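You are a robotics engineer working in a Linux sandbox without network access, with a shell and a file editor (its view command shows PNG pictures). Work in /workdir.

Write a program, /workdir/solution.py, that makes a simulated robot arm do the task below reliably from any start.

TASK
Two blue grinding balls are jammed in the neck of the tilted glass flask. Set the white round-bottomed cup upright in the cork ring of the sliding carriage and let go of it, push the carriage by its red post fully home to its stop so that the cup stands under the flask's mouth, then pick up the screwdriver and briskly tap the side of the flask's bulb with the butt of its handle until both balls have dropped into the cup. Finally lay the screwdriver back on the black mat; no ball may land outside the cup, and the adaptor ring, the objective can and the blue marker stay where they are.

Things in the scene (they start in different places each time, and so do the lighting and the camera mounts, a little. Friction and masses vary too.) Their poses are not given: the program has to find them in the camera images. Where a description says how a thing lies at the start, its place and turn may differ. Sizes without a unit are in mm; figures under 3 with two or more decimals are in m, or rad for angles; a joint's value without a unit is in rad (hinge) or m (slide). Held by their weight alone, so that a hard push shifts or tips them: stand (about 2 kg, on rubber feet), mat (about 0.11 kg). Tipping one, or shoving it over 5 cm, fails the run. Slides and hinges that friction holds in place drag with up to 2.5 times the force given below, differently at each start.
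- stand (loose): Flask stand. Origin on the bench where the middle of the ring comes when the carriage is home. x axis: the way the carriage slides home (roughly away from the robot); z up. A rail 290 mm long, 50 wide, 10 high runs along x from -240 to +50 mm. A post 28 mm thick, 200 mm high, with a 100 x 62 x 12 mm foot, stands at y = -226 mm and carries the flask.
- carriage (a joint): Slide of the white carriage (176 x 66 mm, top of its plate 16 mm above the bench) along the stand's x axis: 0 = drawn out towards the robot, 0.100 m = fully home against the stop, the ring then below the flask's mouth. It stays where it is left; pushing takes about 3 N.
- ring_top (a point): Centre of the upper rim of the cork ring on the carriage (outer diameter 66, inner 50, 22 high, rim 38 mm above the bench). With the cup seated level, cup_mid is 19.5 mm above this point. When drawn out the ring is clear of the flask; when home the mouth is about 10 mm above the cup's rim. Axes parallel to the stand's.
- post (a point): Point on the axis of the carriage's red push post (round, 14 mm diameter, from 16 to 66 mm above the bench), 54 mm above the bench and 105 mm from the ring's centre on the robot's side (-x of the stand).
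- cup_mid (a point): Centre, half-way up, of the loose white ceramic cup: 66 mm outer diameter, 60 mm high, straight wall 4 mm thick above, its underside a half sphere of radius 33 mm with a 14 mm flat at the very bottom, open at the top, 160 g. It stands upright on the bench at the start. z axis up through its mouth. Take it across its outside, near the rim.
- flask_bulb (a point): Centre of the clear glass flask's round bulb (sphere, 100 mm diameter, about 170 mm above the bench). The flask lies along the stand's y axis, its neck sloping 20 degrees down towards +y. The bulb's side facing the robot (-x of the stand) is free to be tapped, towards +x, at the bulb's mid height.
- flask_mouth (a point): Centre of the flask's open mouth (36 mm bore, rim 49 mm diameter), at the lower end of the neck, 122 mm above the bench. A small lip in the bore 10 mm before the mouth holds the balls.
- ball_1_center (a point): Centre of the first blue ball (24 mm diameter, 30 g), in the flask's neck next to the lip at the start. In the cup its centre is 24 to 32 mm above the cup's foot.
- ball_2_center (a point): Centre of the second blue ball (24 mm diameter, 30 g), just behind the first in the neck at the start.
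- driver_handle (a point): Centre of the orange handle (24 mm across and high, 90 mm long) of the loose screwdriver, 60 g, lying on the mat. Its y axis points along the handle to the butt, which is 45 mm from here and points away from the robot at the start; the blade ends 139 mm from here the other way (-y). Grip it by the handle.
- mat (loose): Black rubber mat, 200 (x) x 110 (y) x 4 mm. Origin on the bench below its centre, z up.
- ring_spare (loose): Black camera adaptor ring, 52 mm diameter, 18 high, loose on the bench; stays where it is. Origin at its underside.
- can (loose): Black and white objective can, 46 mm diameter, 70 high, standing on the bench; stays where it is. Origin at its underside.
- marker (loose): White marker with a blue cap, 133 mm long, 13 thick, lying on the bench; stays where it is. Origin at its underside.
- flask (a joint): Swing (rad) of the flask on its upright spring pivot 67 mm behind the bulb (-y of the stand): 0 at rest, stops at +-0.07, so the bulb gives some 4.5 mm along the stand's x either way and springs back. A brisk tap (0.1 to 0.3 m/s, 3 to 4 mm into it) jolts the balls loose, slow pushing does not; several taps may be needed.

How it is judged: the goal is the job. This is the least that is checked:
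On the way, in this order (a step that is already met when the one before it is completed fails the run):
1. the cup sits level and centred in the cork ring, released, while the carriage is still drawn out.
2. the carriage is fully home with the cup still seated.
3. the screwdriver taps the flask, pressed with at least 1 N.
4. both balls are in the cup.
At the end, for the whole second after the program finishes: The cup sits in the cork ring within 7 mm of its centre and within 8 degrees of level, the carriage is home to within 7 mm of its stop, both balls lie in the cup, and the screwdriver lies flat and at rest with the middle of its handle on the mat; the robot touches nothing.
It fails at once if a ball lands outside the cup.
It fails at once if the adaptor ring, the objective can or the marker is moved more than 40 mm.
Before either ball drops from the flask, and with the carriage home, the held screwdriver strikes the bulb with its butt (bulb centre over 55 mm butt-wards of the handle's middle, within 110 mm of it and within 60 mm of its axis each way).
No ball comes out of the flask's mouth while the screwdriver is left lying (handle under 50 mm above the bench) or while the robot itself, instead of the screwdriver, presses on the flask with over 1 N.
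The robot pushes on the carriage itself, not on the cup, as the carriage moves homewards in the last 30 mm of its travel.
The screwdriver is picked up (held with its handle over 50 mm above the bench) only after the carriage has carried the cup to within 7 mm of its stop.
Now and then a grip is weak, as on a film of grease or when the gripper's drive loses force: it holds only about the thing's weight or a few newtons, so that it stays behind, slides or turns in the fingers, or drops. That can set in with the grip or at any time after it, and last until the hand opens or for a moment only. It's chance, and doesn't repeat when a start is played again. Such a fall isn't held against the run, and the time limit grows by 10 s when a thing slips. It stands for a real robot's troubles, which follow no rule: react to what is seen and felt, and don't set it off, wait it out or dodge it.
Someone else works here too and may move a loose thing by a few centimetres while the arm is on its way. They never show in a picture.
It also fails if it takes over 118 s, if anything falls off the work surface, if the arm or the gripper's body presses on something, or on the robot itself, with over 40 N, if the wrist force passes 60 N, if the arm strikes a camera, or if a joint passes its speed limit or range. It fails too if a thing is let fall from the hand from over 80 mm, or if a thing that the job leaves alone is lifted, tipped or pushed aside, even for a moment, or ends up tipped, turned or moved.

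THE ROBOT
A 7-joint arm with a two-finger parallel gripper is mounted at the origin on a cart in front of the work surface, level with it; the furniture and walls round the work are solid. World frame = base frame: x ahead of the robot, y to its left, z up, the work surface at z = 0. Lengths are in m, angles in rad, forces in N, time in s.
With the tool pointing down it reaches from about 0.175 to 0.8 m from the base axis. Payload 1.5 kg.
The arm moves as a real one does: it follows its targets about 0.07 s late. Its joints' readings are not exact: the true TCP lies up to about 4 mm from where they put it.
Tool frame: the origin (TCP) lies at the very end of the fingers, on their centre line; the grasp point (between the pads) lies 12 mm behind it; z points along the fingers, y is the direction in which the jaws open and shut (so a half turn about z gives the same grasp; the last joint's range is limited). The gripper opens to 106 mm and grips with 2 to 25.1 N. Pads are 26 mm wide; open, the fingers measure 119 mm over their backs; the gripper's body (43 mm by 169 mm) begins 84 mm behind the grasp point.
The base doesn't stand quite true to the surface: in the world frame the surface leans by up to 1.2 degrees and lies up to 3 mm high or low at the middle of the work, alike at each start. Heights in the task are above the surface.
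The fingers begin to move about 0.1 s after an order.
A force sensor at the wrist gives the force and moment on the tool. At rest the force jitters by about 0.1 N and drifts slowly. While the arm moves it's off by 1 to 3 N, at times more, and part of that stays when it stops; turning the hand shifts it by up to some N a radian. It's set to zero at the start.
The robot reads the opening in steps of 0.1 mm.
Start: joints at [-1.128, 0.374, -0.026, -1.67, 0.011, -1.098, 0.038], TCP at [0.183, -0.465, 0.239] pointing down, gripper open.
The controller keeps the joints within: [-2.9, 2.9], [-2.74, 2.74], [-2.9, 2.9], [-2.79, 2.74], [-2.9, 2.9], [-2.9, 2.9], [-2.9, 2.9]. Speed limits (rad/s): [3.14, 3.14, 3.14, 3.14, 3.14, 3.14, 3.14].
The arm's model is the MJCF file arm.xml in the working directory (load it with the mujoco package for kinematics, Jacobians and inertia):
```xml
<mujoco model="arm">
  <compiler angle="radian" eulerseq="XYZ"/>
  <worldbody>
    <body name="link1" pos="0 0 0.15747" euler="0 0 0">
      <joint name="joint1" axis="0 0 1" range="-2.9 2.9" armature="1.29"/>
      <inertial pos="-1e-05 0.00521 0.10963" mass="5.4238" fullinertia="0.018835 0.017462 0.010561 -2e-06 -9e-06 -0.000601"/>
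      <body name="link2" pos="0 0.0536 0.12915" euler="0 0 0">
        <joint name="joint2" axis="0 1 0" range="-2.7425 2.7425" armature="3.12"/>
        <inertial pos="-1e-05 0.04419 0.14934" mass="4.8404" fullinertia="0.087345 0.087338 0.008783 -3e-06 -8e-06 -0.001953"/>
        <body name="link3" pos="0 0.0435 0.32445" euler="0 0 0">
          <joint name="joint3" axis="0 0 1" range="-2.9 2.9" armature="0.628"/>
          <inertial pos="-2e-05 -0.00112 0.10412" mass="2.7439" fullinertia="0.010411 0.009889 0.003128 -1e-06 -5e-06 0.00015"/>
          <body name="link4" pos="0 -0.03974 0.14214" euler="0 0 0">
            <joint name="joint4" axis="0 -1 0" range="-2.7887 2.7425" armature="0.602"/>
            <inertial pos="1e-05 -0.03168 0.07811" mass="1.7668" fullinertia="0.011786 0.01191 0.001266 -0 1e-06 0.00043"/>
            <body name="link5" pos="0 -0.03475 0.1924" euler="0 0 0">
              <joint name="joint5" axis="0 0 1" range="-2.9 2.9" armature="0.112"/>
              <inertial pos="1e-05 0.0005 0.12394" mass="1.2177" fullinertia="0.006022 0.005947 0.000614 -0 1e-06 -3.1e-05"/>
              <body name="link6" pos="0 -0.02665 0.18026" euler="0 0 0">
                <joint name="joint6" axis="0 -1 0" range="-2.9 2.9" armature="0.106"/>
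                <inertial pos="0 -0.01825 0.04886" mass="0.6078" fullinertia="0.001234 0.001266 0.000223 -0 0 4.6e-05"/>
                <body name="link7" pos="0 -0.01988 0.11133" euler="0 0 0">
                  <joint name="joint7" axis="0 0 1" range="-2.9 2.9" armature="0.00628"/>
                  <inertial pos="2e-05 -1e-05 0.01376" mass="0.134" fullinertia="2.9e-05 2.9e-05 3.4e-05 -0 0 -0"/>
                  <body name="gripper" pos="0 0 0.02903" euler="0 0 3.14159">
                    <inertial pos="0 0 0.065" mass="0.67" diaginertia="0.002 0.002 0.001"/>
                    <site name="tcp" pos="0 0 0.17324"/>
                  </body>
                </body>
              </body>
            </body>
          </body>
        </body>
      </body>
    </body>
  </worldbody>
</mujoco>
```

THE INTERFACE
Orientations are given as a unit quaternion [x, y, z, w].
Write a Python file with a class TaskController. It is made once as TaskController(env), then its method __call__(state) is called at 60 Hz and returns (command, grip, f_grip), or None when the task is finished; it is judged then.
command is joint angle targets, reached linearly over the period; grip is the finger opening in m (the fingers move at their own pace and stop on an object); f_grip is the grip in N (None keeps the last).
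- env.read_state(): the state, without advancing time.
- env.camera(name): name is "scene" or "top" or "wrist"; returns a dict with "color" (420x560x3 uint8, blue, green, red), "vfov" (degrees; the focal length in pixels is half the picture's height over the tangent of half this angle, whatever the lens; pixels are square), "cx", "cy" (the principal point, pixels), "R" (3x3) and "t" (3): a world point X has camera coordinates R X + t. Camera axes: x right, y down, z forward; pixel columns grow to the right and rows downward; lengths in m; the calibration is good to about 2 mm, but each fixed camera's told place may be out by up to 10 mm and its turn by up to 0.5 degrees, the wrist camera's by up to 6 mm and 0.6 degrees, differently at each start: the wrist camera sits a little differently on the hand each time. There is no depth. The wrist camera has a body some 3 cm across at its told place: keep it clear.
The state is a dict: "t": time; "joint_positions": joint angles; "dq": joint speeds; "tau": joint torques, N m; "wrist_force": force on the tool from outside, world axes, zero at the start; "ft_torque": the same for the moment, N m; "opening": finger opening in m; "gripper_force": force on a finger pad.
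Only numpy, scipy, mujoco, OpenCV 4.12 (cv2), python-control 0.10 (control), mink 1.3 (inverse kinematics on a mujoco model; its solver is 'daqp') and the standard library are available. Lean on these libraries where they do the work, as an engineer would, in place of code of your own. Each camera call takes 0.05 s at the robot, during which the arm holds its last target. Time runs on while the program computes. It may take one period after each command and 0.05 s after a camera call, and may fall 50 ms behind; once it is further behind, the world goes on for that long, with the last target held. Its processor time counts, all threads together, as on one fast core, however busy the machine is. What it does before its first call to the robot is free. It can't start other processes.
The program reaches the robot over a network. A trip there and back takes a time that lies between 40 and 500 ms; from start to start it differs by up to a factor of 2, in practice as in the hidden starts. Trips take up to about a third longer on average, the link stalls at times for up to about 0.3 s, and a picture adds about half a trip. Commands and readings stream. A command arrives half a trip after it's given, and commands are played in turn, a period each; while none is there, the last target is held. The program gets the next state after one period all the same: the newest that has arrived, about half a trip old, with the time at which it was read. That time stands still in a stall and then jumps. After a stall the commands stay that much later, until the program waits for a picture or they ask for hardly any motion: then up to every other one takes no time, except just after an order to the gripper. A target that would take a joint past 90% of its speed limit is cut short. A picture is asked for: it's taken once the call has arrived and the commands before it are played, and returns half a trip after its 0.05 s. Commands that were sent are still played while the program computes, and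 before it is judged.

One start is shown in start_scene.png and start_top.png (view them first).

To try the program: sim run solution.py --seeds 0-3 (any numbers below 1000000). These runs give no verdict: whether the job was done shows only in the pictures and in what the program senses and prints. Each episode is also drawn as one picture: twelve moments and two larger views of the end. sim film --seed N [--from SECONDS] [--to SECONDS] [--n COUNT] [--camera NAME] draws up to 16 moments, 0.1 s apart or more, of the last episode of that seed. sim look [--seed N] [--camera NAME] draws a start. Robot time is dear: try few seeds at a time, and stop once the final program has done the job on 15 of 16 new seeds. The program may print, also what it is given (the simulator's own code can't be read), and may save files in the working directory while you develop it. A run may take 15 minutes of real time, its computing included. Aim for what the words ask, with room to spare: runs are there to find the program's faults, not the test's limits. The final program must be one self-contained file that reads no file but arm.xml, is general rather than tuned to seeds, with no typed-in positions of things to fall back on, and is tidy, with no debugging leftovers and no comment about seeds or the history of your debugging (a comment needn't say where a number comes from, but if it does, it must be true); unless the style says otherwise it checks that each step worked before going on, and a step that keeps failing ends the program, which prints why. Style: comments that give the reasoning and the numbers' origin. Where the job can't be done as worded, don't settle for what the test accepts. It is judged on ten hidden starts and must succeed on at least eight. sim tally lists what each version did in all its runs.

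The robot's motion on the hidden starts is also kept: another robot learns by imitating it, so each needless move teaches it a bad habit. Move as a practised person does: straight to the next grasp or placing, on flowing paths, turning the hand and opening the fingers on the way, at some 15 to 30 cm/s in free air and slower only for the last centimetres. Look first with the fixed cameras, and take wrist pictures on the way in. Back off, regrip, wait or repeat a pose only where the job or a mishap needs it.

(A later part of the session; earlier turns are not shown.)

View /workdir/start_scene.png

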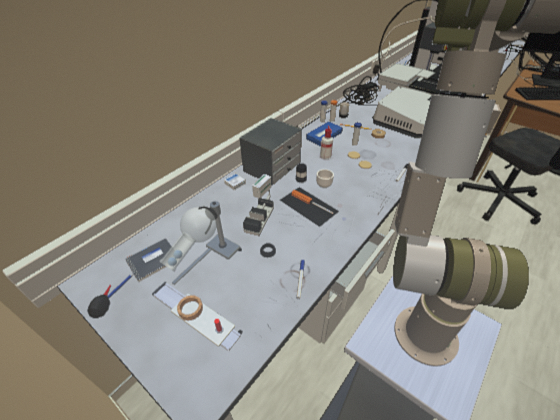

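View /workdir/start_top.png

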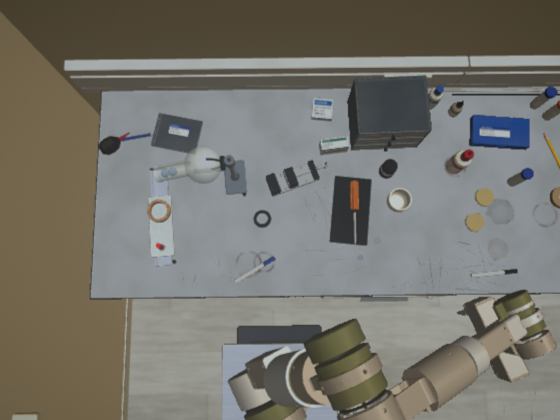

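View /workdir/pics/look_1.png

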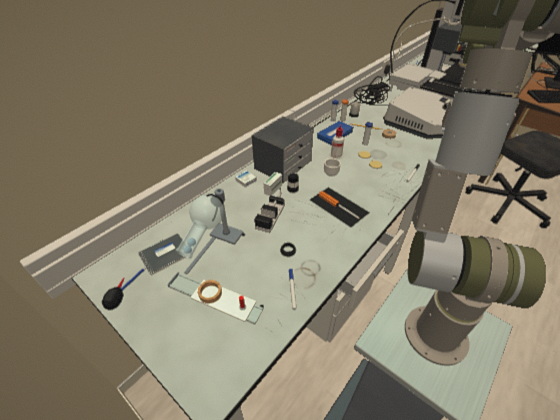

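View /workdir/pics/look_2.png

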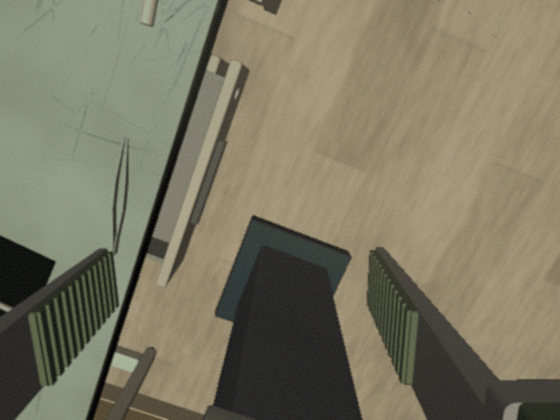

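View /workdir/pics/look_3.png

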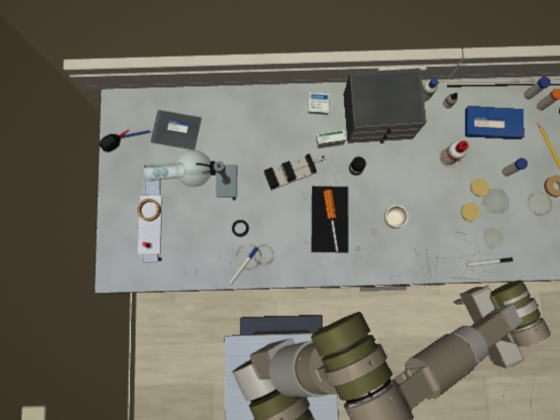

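```bash
cd /workdir; mkdir -p d; cat > grab.py <<'E'
import pickle,time,os,numpy as np
class TaskController:
    def __init__(s,env): s.env=env
    def __call__(s,st):
        d={'st':st}
        for n in ('top','scene','wrist'):
            d[n]=s.env.camera(n); print(n,s.env.read_state()['t'],list(d[n].keys()))
        pickle.dump(d,open('d/g_%d_%d.pkl'%(time.time()*1000,os.getpid()),'wb'))
        print(st)
        return None
E
time sim run grab.py --seeds 0-15 | head -60; ls d
```

```text
seed 0: ran (2.63 s)
  peaks (forces smoothed over 0.04 s; joint_speed as a share of its limit): {'wrist_N': 0.11, 'joint_speed': 0.0}
  printed:
    top 0.3083 ['color', 'vfov', 'cx', 'cy', 'R', 't']
    scene 0.75 ['color', 'vfov', 'cx', 'cy', 'R', 't']
    wrist 1.2083 ['color', 'vfov', 'cx', 'cy', 'R', 't']
    {'t': 0.0, 'joint_positions': array([-1.12785273,  0.38082648, -0.0253742 , -1.66961991,  0.01261027,
           -1.09851616,  0.03782364]), 'dq': array([-0.00335992,  0.00110101, -0.00208185, -0.00091551,  0.00131345,
            0.00417024,  0.00010015]), 'tau': array([ 2.69660651e-01, -2.36628315e+01, -1.47352816e+00,  1.04219504e+01,
           -6.23942379e-01,  1.71621951e-02,  6.56950487e-02]), 'wrist_force': array([0., 0., 0.]), 'ft_torque': array([-0.00402182, -0.00260146, -0.00604945]), 'gripper_force': 0.0, 'opening': 0.10596399999999999}
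seed 1: ran (2.3 s)
  peaks (forces smoothed over 0.04 s; joint_speed as a share of its limit): {'wrist_N': 0.11, 'joint_speed': 0.0}
  printed:
    top 0.25 ['color', 'vfov', 'cx', 'cy', 'R', 't']
    scene 0.575 ['color', 'vfov', 'cx', 'cy', 'R', 't']
    wrist 0.9083 ['color', 'vfov', 'cx', 'cy', 'R', 't']
    {'t': 0.0, 'joint_positions': array([-1.12784051,  0.38083769, -0.02539125, -1.66963208,  0.01261373,
           -1.09848381,  0.03779947]), 'dq': array([-0.00307643,  0.00182098,  0.00161686,  0.00076161,  0.00155681,
            0.00269869,  0.00065556]), 'tau': array([  0.27924666, -23.59150251,  -1.4392377 ,  10.50685962,
            -0.5604034 ,   0.04455753,   0.06457823]), 'wrist_force': array([0., 0., 0.]), 'ft_torque': array([ 0.00596966, -0.0136583 ,  0.00404095]), 'gripper_force': 0.0, 'opening': 0.10596399999999999}
seed 2: ran (2.26 s)
  peaks (forces smoothed over 0.04 s; joint_speed as a share of its limit): {'wrist_N': 0.11, 'joint_speed': 0.0}
  printed:
    top 0.225 ['color', 'vfov', 'cx', 'cy', 'R', 't']
    scene 0.55 ['color', 'vfov', 'cx', 'cy', 'R', 't']
    wrist 0.875 ['color', 'vfov', 'cx', 'cy', 'R', 't']
    {'t': 0.0, 'joint_positions': array([-1.12782405,  0.38083811, -0.02538339, -1.66962105,  0.01260042,
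           -1.098474  ,  0.03780762]), 'dq': array([-2.12772736e-04,  2.59447601e-03,  6.85504807e-04, -2.32885135e-03,
            1.31748565e-03,  1.70950180e-03,  5.62905823e-05]), 'tau': array([ 2.68373848e-01, -2.36569744e+01, -1.54584456e+00,  1.04211724e+01,
           -6.04401035e-01,  2.20031937e-02, -1.14585569e-02]), 'wrist_force': array([0., 0., 0.]), 'ft_torque': array([ 0.00150344,  0.00784353, -0.00427188]), 'gripper_force': 0.0, 'opening': 0.10596399999999999}
seed 3: ran (2.23 s)
  peaks (forces smoothed over 0.04 s; joint_speed as a share of its limit): {'wrist_N': 0.11, 'joint_speed': 0.0}
  printed:
    top 0.225 ['color', 'vfov', 'cx', 'cy', 'R', 't']
    scene 0.5417 ['color', 'vfov', 'cx', 'cy', 'R', 't']
    wrist 0.85 ['color', 'vfov', 'cx', 'cy', 'R', 't']
    {'t': 0.0, 'joint_positions': array([-1.12783591,  0.38083591, -0.0253956 , -1.66962244,  0.01263019,
           -1.09849026,  0.03781147]), 'dq': array([-1.22472218e-03,  2.97709200e-03, -8.58874276e-04, -1.87747221e-03,
            3.78247207e-04,  4.75648051e-05, -1.96524510e-04]), 'tau': array([  0.34079139, -23.62651449,  -1.50860446,  10.35603096,
            -0.60625546,   0.06340434,   0.0794649 ]), 'wrist_force': array([0., 0., 0.]), 'ft_torque': array([-0.00397307, -0.00552328, -0.00844606]), 'gripper_force': 0.0, 'opening': 0.10596399999999999}
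seed 4: ran (2.43 s)
  peaks (forces smoothed over 0.04 s; joint_speed as a share of its limit): {'wrist_N': 0.11, 'joint_speed': 0.0}
  printed:
    top 0.2667 ['color', 'vfov', 'cx', 'cy', 'R', 't']
    scene 0.65 ['color', 'vfov', 'cx', 'cy', 'R', 't']
    wrist 1.025 ['color', 'vfov', 'cx', 'cy', 'R', 't']
    {'t': 0.0, 'joint_positions': array([-1.12783762,  0.3808382 , -0.02538684, -1.66961263,  0.01261628,
           -1.09849109,  0.03778494]), 'dq': array([-0.00198179,  0.001043  , -0.00136631, -0.0004583 ,  0.00112178,
            0.0008388 , -0.00020155]), 'tau': array([  0.2939715 , -23.71470135,  -1.5346704 ,  10.43425329,
            -0.63870391,   0.11590639,  -0.028738  ]), 'wrist_force': array([0., 0., 0.]), 'ft_torque': array([ 0.01568785, -0.01126767,  0.01684695]), 'gripper_force': 0.0, 'opening': 0.10596399999999999}
seed 5: ran (2.43 s)
  peaks (forces smoothed over 0.04 s; joint_speed as a share of its limit): {'wrist_N': 0.11, 'joint_speed': 0.0}
  printed:
    top 0.2667 ['color', 'vfov', 'cx', 'cy', 'R', 't']
    scene 0.6417 ['color', 'vfov', 'cx', 'cy', 'R', 't']
    wrist 1.0167 ['color', 'vfov', 'cx', 'cy', 'R', 't']
    {'t': 0.0, 'joint_positions': array([-1.12783499,  0.38082524, -0.02539002, -1.66964108,  0.0126186 ,
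           -1.09850645,  0.03778123]), 'dq': array([-0.00237215,  0.00018542,  0.00011323, -0.00094573,  0.00123278,
           -0.00121795, -0.00132556]), 'tau': array([ 3.23722656e-01, -2.37320260e+01, -1.46929623e+00,  1.03231986e+01,
           -6.51575402e-01,  4.28874893e-03,  9.48033406e-02]), 'wrist_force': array([0., 0., 0.]), 'ft_torque': array([-0.0013258 ,  0.00354876,  0.00568869]), 'gripper_force': 0.0, 'opening': 0.10596399999999999}
g_1799214737338_978.pkl
g_1799214737516_973.pkl
g_1799214737795_977.pkl
g_1799214738096_976.pkl
g_1799214742968_1011.pkl
g_1799214743309_1008.pkl
g_1799214743704_1014.pkl
g_1799214744405_1017.pkl

real	0m12.123s
user	0m0.021s
sys	0m0.030s
```

```bash
cd /workdir; sleep 15; ls d | wc -l; cat > a.py <<'E'
import pickle,glob,numpy as np,cv2,mujoco
np.set_printoptions(precision=4,suppress=True,linewidth=150)
m=mujoco.MjModel.from_xml_path('arm.xml');D=mujoco.MjData(m)
T=[];S=[]
for f in sorted(glob.glob('d/g_*.pkl')):
    d=pickle.load(open(f,'rb'))
    D.qpos[:]=d['st']['joint_positions'];mujoco.mj_kinematics(m,D)
    p=D.site_xpos[0];R=D.site_xmat[0].reshape(3,3)
    o=[]
    for n in('top','scene'):
        c=d[n];o+=[-c['R'].T@c['t'],round(c['vfov'],2),round(c['cx'],1),round(c['cy'],1)]
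    c=d['wrist'];print(*o,R.T@(-c['R'].T@c['t']-p),c['vfov'],c['cx'],c['cy'])
    T.append(d['top']['color'][70:300,90:470]);S.append(d['scene']['color'][130:360,60:440])
print(p,R);print(R.T@c['R'].T);print(d['top']['R'],d['scene']['R'])
def mos(L,n=4):
    L=L+[L[0]*0]*(-len(L)%n)
    return np.vstack([np.hstack(L[i:i+n]) for i in range(0,len(L),n)])
cv2.imwrite('z.png',cv2.resize(mos(T),None,fx=1.3,fy=1.3));cv2.imwrite('z2.png',cv2.resize(mos(S),None,fx=1.3,fy=1.3))
E
python a.py
```

View /workdir/z.png

View /workdir/z2.png

```text
10
[ 0.2817 -0.0005  1.5439] 43.99 281.3 205.1 [0.0405 0.5503 0.8204] 65.89 281.4 210.0 [ 0.0664  0.0139 -0.1521] 56.80313736272062 282.2100705776364 206.6037982830645
[0.2916 0.0086 1.5103] 43.99 281.3 205.1 [0.0643 0.5669 0.8143] 65.89 281.4 210.0 [ 0.0664  0.0139 -0.1521] 56.80313736272062 282.2100705776364 206.6037982830645
[ 0.2964 -0.0007  1.5378] 43.99 281.3 205.1 [0.0514 0.5629 0.8248] 65.89 281.4 210.0 [ 0.0664  0.0139 -0.1521] 56.80313736272062 282.2100705776364 206.6037982830645
[0.2969 0.0178 1.5179] 43.99 281.3 205.1 [0.0464 0.5473 0.8158] 65.89 281.4 210.0 [ 0.0664  0.0139 -0.1521] 56.80313736272062 282.2100705776364 206.6037982830645
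[0.2692 0.0064 1.5379] 43.99 281.3 205.1 [0.0533 0.5779 0.8162] 65.89 281.4 210.0 [ 0.0664  0.0139 -0.1521] 56.80313736272062 282.2100705776364 206.6037982830645
[0.2943 0.0071 1.5051] 43.99 281.3 205.1 [0.057  0.5734 0.8392] 65.89 281.4 210.0 [ 0.0664  0.0139 -0.1521] 56.80313736272062 282.2100705776364 206.6037982830645
[ 0.2753 -0.0106  1.5381] 43.99 281.3 205.1 [0.0651 0.5795 0.8408] 65.89 281.4 210.0 [ 0.0664  0.0139 -0.1521] 56.80313736272062 282.2100705776364 206.6037982830645
[0.2913 0.0166 1.5069] 43.99 281.3 205.1 [0.0321 0.5572 0.8116] 65.89 281.4 210.0 [ 0.0664  0.0139 -0.1521] 56.80313736272062 282.2100705776364 206.6037982830645
[0.2693 0.0111 1.5329] 43.99 281.3 205.1 [0.0336 0.567  0.834 ] 65.89 281.4 210.0 [ 0.0664  0.0138 -0.152 ] 56.80313736272062 282.2100705776364 206.6037982830645
[0.2686 0.0037 1.5387] 43.99 281.3 205.1 [0.0411 0.5813 0.8135] 65.89 281.4 210.0 [ 0.0664  0.0138 -0.152 ] 56.80313736272062 282.2100705776364 206.6037982830645
[ 0.1842 -0.4645  0.2349] [[ 0.367  -0.9302 -0.0013]
 [-0.9302 -0.367   0.0073]
 [-0.0072 -0.0015 -1.    ]]
[[ 0.0004 -0.9693 -0.2459]
 [ 1.      0.0004  0.0001]
 [ 0.     -0.2459  0.9693]]
[[ 0.009  -1.      0.0029]
 [-0.9844 -0.0094 -0.1758]
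 [ 0.1759 -0.0012 -0.9844]] [[-0.8008 -0.5989  0.0052]
 [-0.3993  0.5275 -0.7499]
 [ 0.4464 -0.6026 -0.6615]]
```

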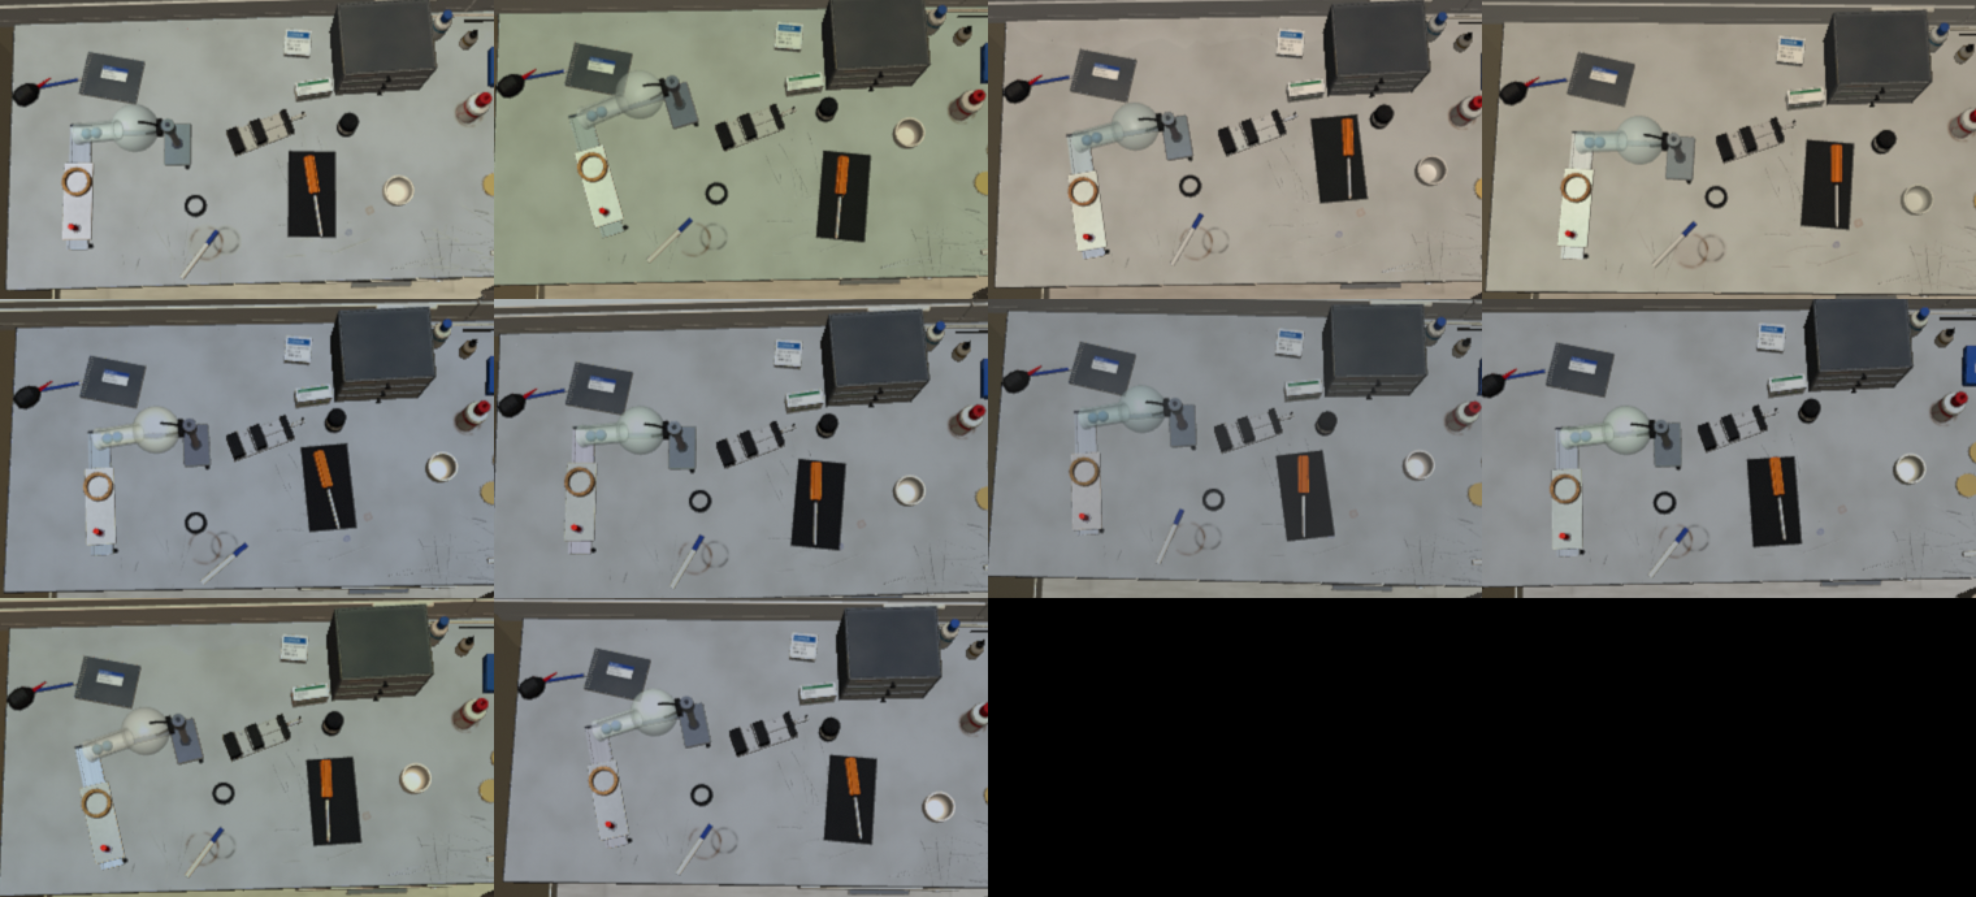

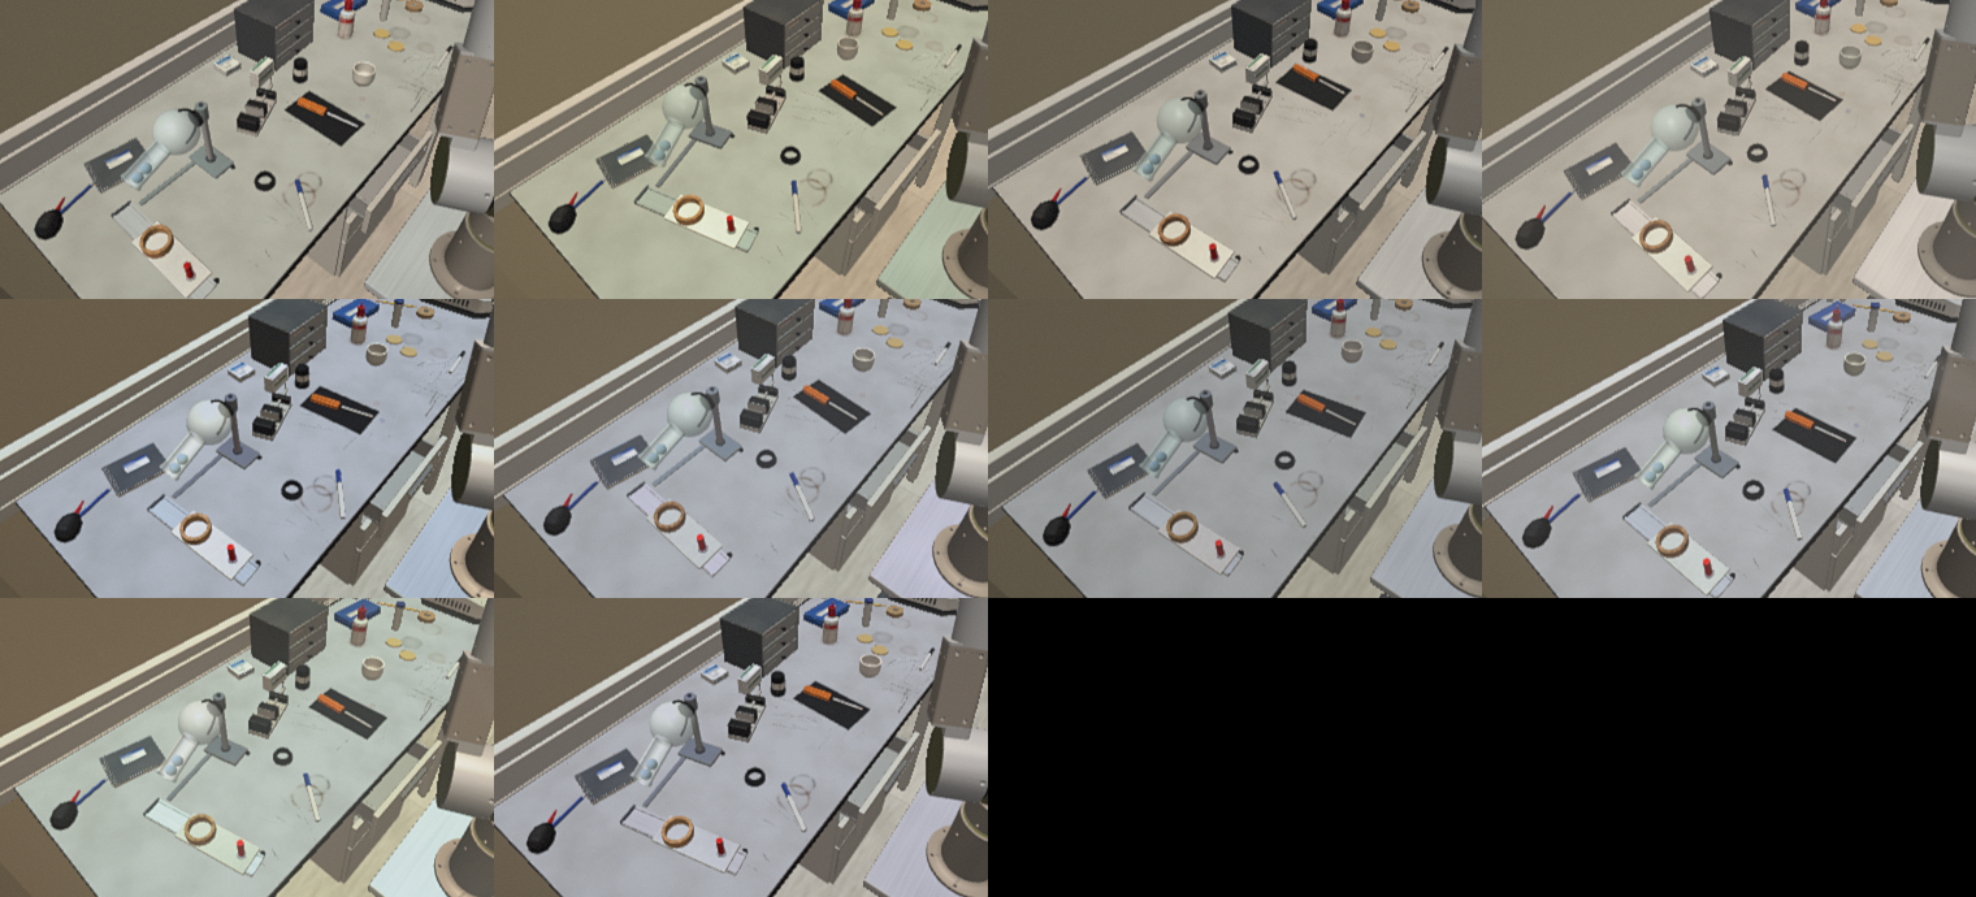

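```bash
cd /workdir; ls d|wc -l; sim tally; cat > a.py <<'E'
import pickle,glob,numpy as np,cv2
def mos(L,n=4):
    L=L+[L[0]*0]*(-len(L)%n)
    return np.vstack([np.hstack(L[i:i+n]) for i in range(0,len(L),n)])
T=[];S=[]
for f in sorted(glob.glob('d/g_*.pkl')):
    d=pickle.load(open(f,'rb'))
    T.append(d['top']['color'][130:260,370:530]);S.append(d['wrist']['color'][200:])
cv2.imwrite('z.png',cv2.resize(mos(T),None,fx=3,fy=3,interpolation=cv2.INTER_CUBIC));cv2.imwrite('z2.png',mos(S,3))
E
python a.py
```

View /workdir/z.png

View /workdir/z2.png

```text
10
version 1, grab.py: 10 runs, on seeds 0-9; peak wrist force 0 N, highest fall 0 mm, largest shift of a thing to be left alone 0 mm
The program as it stands hasn't run.
```

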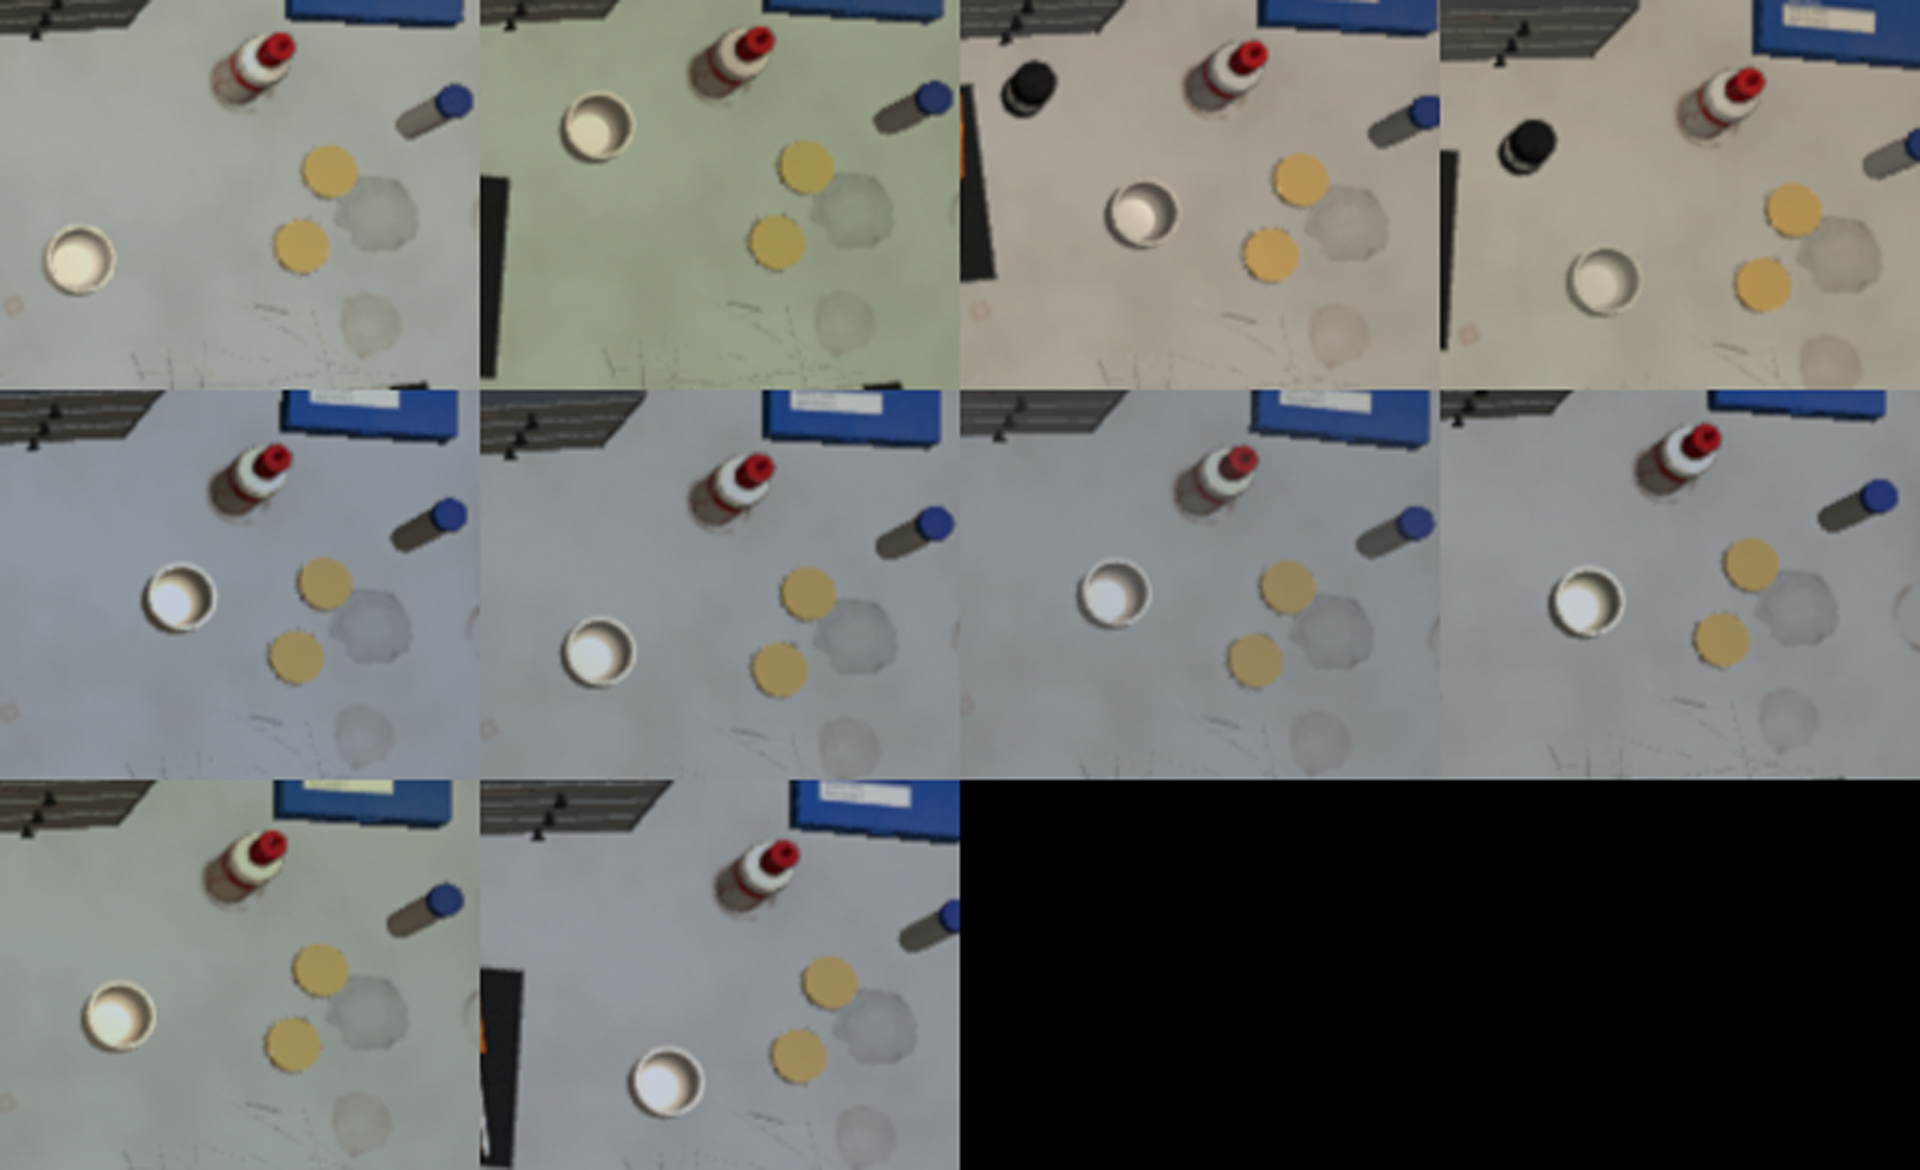

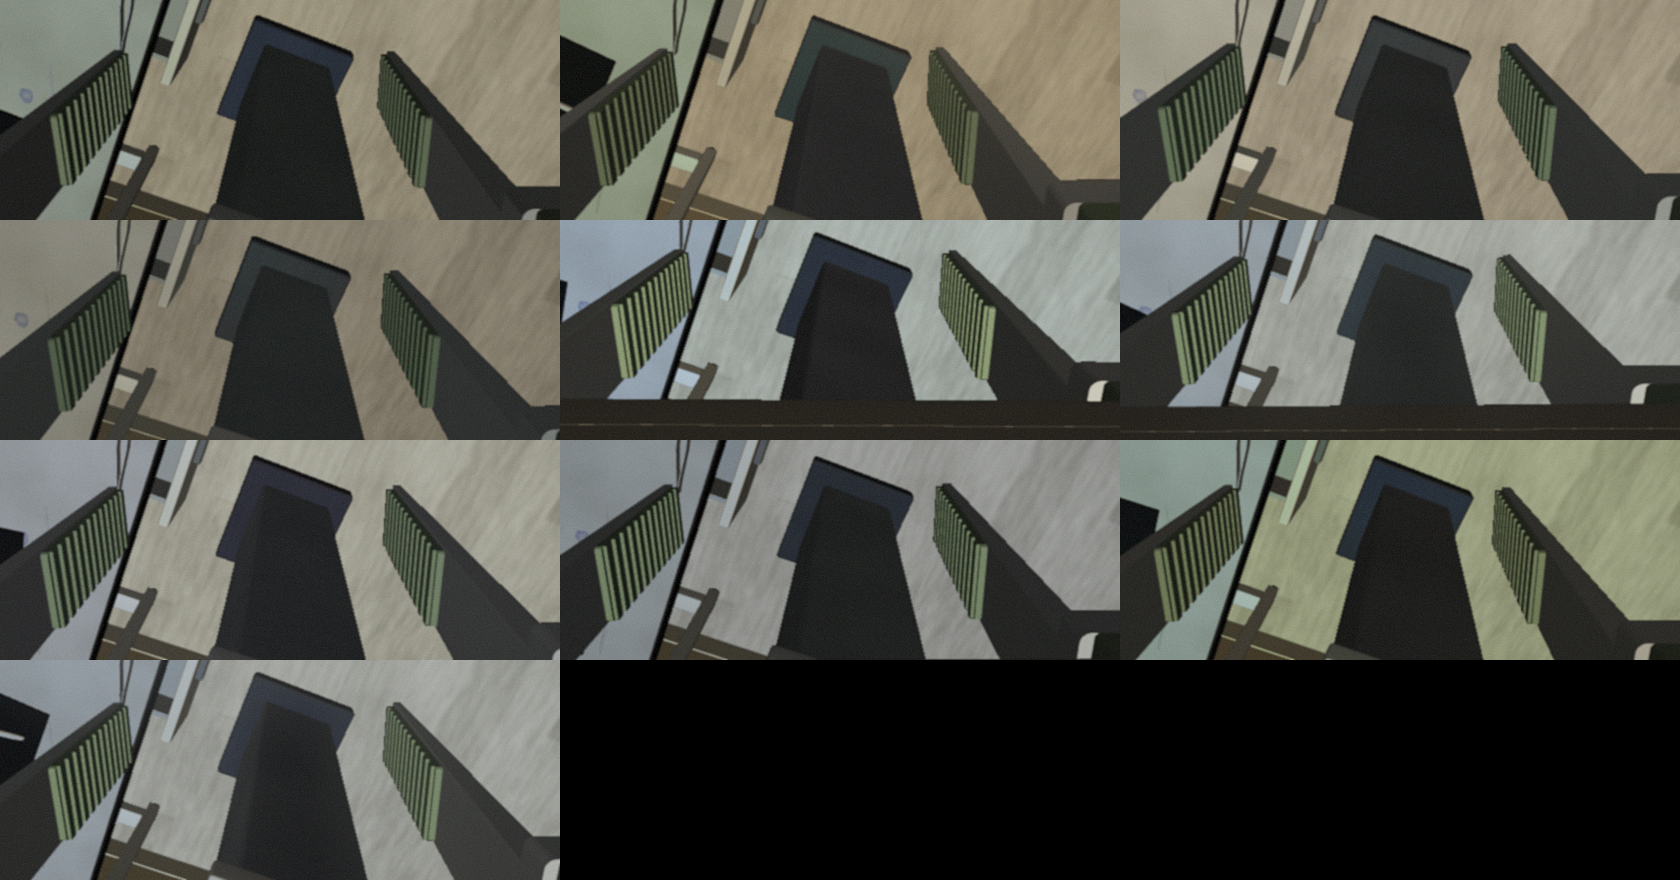

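```bash
cd /workdir; cat > base.py <<'E'
import numpy as np, cv2, mujoco, mink
from scipy.spatial.transform import Rotation
UP=np.array([0,0,1.])
class View:
    def __init__(s,shot):
        s.bgr=shot['color'];s.R=np.array(shot['R']);s.eye=-s.R.T@np.array(shot['t'])
        s.f=s.bgr.shape[0]/2/np.tan(np.radians(shot['vfov'])/2);s.c=np.array([shot['cx'],shot['cy']])
    def project(s,P):
        X=(np.asarray(P)-s.eye)@s.R.T
        return s.f*X[...,:2]/X[...,2:]+s.c
    def lift(s,uv,z):
        d=np.concatenate([(np.asarray(uv,float)-s.c)/s.f,np.ones(np.shape(uv)[:-1]+(1,))],-1)@s.R
        return s.eye+d*((z-s.eye[2])/d[...,2:])
    def plan(s,img,lo,hi,z,res):
        K=np.array([[s.f,0,s.c[0]],[0,s.f,s.c[1]],[0,0,1]])
        H=K@s.R@np.column_stack([[res,0,0],[0,res,0],np.r_[lo,z]-s.eye])
        n=np.round((np.array(hi)-lo)/res).astype(int)+1
        return cv2.warpPerspective(img,H,(int(n[0]),int(n[1])),flags=cv2.INTER_LINEAR|cv2.WARP_INVERSE_MAP,borderMode=cv2.BORDER_REPLICATE)
def cup_template(eye,res):
    n=int(round(.042/res));g=np.arange(-n,n+1)*res
    p=np.stack([*np.meshgrid(g,g),np.zeros((2*n+1,)*2)],-1)
    d=p-eye;d/=-d[...,2:]
    depth=np.linspace(0,.06,31)
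    q=p[...,None,:]+d[...,None,:]*depth[:,None]
    below=np.maximum(depth-.02775,0)
    r=np.sqrt(q[...,0]**2+q[...,1]**2+below**2)
    r0=r[...,0]
    inner=.55+.7*np.minimum(below[np.argmax(r>.029,-1)]/.029,1)
    outer=np.where((r<.033).any(-1),.6,1.)
    return cv2.GaussianBlur(np.where(r0<.029,inner,np.where(r0<.033,1.25,outer)).astype(np.float32),(0,0),.8)
def cup_match(v,c,half,z,res=.002):
    g=cv2.cvtColor(v.bgr,cv2.COLOR_BGR2GRAY).astype(np.float32)
    T=cup_template(v.eye-np.r_[c,z],res);m=(len(T)//2)*res
    c=np.array(c);half=np.array(half)
    S=cv2.matchTemplate(v.plan(g,c-half-m,c+half+m,z,res),T,cv2.TM_CCOEFF_NORMED)
    _,sc,_,at=cv2.minMaxLoc(S)
    return sc,np.r_[c-half+res*np.array(at),z]
def balanced(v):
    P=v.plan(v.bgr,np.array([.32,-.5]),[.7,.45],0,.01)
    b=np.median(P.reshape(-1,3),0)
    return v.bgr.astype(np.float32)/b.astype(np.float32)
E
cat > a.py <<'E'
import pickle,glob,time
from base import *
np.set_printoptions(precision=3,suppress=True,linewidth=170)
for f in sorted(glob.glob('d/g_*.pkl')):
    d=pickle.load(open(f,'rb'))
    for n in ('top','scene'):
        v=View(d[n]);t=time.time()
        r=sorted([cup_match(v,(.53,y),(.23,.1),.06) for y in np.arange(-.5,.51,.2)],key=lambda a:-a[0])
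        print(n,[(round(a,2),b[:2]) for a,b in r[:3]],round(time.time()-t,3))
        I=balanced(v);h=cv2.cvtColor(I,cv2.COLOR_BGR2HSV)
        M=((h[...,1]>.3)&((h[...,0]<45)|(h[...,0]>340))&(h[...,2]>.4)).astype(np.uint8)
        k,L,st,ce=cv2.connectedComponentsWithStats(M)
        for i in range(1,k):
            p=v.lift(ce[i],.035)
            if st[i,4]>10 and .3<p[0]<.72 and -.33<p[1]<.5: 
                c=np.median(I[L==i],0);print('    ',p[:2],st[i,4],c,cv2.cvtColor(c[None,None],cv2.COLOR_BGR2HSV)[0,0])
E
python a.py
```

```text
top [(0.84, array([ 0.486, -0.346])), (0.7, array([0.528, 0.374])), (0.37, array([ 0.412, -0.516]))] 0.031
     [ 0.53  -0.155] 259 [0.158 0.543 1.089] [24.827  0.855  1.089]
     [0.529 0.376] 162 [0.424 0.657 0.902] [29.301  0.53   0.902]
     [0.427 0.387] 23 [0.329 0.352 1.165] [1.633 0.717 1.165]
scene [(0.72, array([ 0.598, -0.006])), (0.66, array([0.502, 0.386])), (0.63, array([ 0.486, -0.564]))] 0.019
     [ 0.503 -0.123] 173 [0.272 0.596 1.052] [24.953  0.741  1.052]
     [0.504 0.389] 268 [0.443 0.64  0.85 ] [29.111  0.479  0.85 ]
     [0.41  0.387] 61 [0.171 0.175 0.74 ] [0.48  0.769 0.74 ]
top [(0.92, array([ 0.59 , -0.382])), (0.64, array([0.53 , 0.316])), (0.47, array([0.378, 0.098]))] 0.019
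     [0.529 0.317] 176 [0.466 0.718 0.986] [29.034  0.527  0.986]
     [ 0.502 -0.233] 269 [0.158 0.506 1.041] [23.691  0.848  1.041]
     [0.431 0.291] 29 [0.233 0.218 1.142] [359.017   0.809   1.142]
scene [(0.85, array([ 0.6  , -0.384])), (0.72, array([ 0.608, -0.014])), (0.68, array([0.528, 0.316]))] 0.016
     [ 0.503 -0.221] 151 [0.24  0.497 0.956] [21.583  0.749  0.956]
     [0.532 0.315] 249 [0.416 0.597 0.828] [26.295  0.497  0.828]
     [0.442 0.28 ] 54 [0.189 0.202 0.639] [1.652 0.704 0.639]
top [(0.93, array([ 0.528, -0.454])), (0.69, array([0.492, 0.326])), (0.36, array([0.41, 0.05]))] 0.018
     [ 0.609 -0.272] 255 [0.163 0.497 0.964] [25.008  0.831  0.964]
     [0.491 0.327] 146 [0.415 0.607 0.845] [26.754  0.509  0.845]
     [0.389 0.315] 22 [0.235 0.252 1.064] [1.222 0.779 1.064]
scene [(0.92, array([ 0.534, -0.446])), (0.73, array([ 0.612, -0.02 ])), (0.72, array([0.484, 0.344]))] 0.018
     [ 0.603 -0.244] 127 [0.236 0.52  0.917] [25.053  0.743  0.917]
     [0.487 0.344] 216 [0.416 0.584 0.778] [27.818  0.465  0.778]
     [0.393 0.323] 51 [0.161 0.179 0.511] [3.038 0.684 0.511]
top [(0.93, array([ 0.49 , -0.414])), (0.67, array([0.518, 0.34 ])), (0.38, array([0.408, 0.072]))] 0.017
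     [ 0.574 -0.238] 259 [0.159 0.484 0.964] [24.28   0.835  0.964]
     [0.517 0.342] 147 [0.414 0.615 0.819] [29.759  0.495  0.819]
     [0.415 0.35 ] 28 [0.228 0.242 0.991] [1.151 0.77  0.991]
scene [(0.9, array([ 0.476, -0.412])), (0.72, array([ 0.598, -0.024])), (0.71, array([0.494, 0.342]))] 0.02
     [ 0.549 -0.222] 142 [0.364 0.591 0.984] [22.014  0.63   0.984]
     [0.5   0.343] 156 [0.543 0.697 0.871] [28.187  0.376  0.871]
     [0.402 0.344] 55 [0.37  0.371 0.687] [0.201 0.461 0.687]
top [(0.92, array([ 0.54 , -0.454])), (0.67, array([0.514, 0.32 ])), (0.37, array([ 0.53, -0.2 ]))] 0.017
     [0.715 0.349] 69989 [0.294 0.418 0.504] [35.428  0.416  0.504]
     [ 0.544 -0.187] 261 [0.176 0.568 1.129] [24.681  0.844  1.129]
     [0.514 0.321] 168 [0.48  0.733 0.986] [29.985  0.513  0.986]
     [0.412 0.32 ] 30 [0.258 0.288 1.198] [1.884 0.784 1.198]
scene [(0.92, array([ 0.554, -0.46 ])), (0.72, array([ 0.614, -0.022])), (0.7, array([0.506, 0.33 ]))] 0.018
     [ 0.544 -0.174] 169 [0.227 0.526 0.953] [24.697  0.762  0.953]
     [0.51 0.33] 266 [0.411 0.606 0.825] [28.204  0.502  0.825]
     [0.415 0.318] 58 [0.17  0.194 0.568] [3.622 0.7   0.568]
top [(0.9, array([ 0.494, -0.384])), (0.68, array([0.54 , 0.336])), (0.38, array([ 0.652, -0.54 ]))] 0.018
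     [ 0.525 -0.181] 266 [0.169 0.566 1.121] [24.982  0.849  1.121]
     [0.539 0.338] 173 [0.405 0.614 0.836] [29.056  0.515  0.836]
     [0.439 0.346] 33 [0.23  0.276 1.221] [2.791 0.812 1.221]
scene [(0.93, array([ 0.504, -0.396])), (0.85, array([ 0.506, -0.4  ])), (0.76, array([0.532, 0.342]))] 0.018
     [ 0.523 -0.175] 153 [0.343 0.593 1.03 ] [21.861  0.667  1.03 ]
     [0.535 0.343] 242 [0.43  0.59  0.774] [27.964  0.445  0.774]
     [0.44  0.339] 58 [0.275 0.299 0.634] [4.038 0.566 0.634]
top [(0.91, array([ 0.548, -0.432])), (0.7, array([0.516, 0.318])), (0.36, array([0.406, 0.082]))] 0.018
     [0.653 0.374] 49983 [0.336 0.436 0.485] [40.119  0.308  0.485]
     [ 0.522 -0.174] 267 [0.315 0.586 1.074] [21.43   0.707  1.074]
     [0.515 0.319] 149 [0.469 0.679 0.86 ] [32.168  0.455  0.86 ]
     [0.413 0.314] 29 [0.336 0.357 1.206] [1.481 0.722 1.206]
scene [(0.93, array([ 0.562, -0.428])), (0.76, array([0.52 , 0.334])), (0.73, array([ 0.622, -0.016]))] 0.017
     [ 0.527 -0.153] 161 [0.35  0.58  0.981] [21.827  0.643  0.981]
     [0.523 0.335] 243 [0.42  0.58  0.729] [30.955  0.423  0.729]
     [0.427 0.32 ] 53 [0.299 0.318 0.626] [3.512 0.522 0.626]
top [(0.92, array([ 0.526, -0.436])), (0.67, array([0.49, 0.32])), (0.35, array([ 0.554, -0.238]))] 0.019
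     [0.681 0.342] 59253 [0.308 0.407 0.466] [37.422  0.339  0.466]
     [ 0.514 -0.142] 266 [0.171 0.576 1.127] [25.396  0.848  1.127]
     [0.49  0.323] 166 [0.452 0.655 0.88 ] [28.487  0.486  0.88 ]
     [0.386 0.322] 32 [0.253 0.303 1.24 ] [3.041 0.796 1.24 ]
scene [(0.92, array([ 0.51 , -0.428])), (0.73, array([0.474, 0.332])), (0.72, array([ 0.596, -0.016]))] 0.016
     [ 0.493 -0.121] 173 [0.326 0.581 1.023] [21.988  0.682  1.023]
     [0.477 0.332] 259 [0.469 0.628 0.795] [29.258  0.411  0.795]
     [0.381 0.324] 64 [0.309 0.326 0.646] [3.023 0.522 0.646]
top [(0.87, array([ 0.516, -0.404])), (0.79, array([ 0.516, -0.4  ])), (0.68, array([0.48 , 0.308]))] 0.018
     [ 0.522 -0.205] 262 [0.155 0.539 1.117] [23.958  0.861  1.117]
     [0.48  0.311] 168 [0.446 0.684 0.893] [31.971  0.501  0.893]
     [0.379 0.291] 30 [0.267 0.293 1.183] [1.695 0.774 1.183]
scene [(0.9, array([ 0.524, -0.412])), (0.76, array([0.478, 0.316])), (0.73, array([ 0.616, -0.032]))] 0.017
     [ 0.522 -0.195] 150 [0.352 0.573 1.027] [19.678  0.658  1.027]
     [0.481 0.316] 234 [0.478 0.631 0.802] [28.294  0.404  0.802]
     [0.388 0.286] 55 [0.335 0.346 0.648] [1.99  0.483 0.648]
top [(0.88, array([ 0.466, -0.434])), (0.7, array([0.518, 0.316])), (0.36, array([0.606, 0.186]))] 0.02
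     [0.704 0.38 ] 70644 [0.303 0.408 0.469] [38.167  0.354  0.469]
     [ 0.536 -0.245] 261 [0.178 0.565 1.112] [24.854  0.84   1.112]
     [0.519 0.317] 172 [0.493 0.752 1.   ] [30.591  0.507  1.   ]
     [0.42  0.299] 25 [0.237 0.272 1.21 ] [2.175 0.804 1.21 ]
scene [(0.88, array([ 0.45 , -0.424])), (0.74, array([0.494, 0.328])), (0.71, array([ 0.602, -0.014]))] 0.017
     [ 0.511 -0.222] 154 [0.235 0.547 0.994] [24.639  0.764  0.994]
     [0.498 0.327] 287 [0.408 0.616 0.835] [29.259  0.512  0.835]
     [0.405 0.297] 58 [0.182 0.209 0.529] [4.785 0.657 0.529]
```

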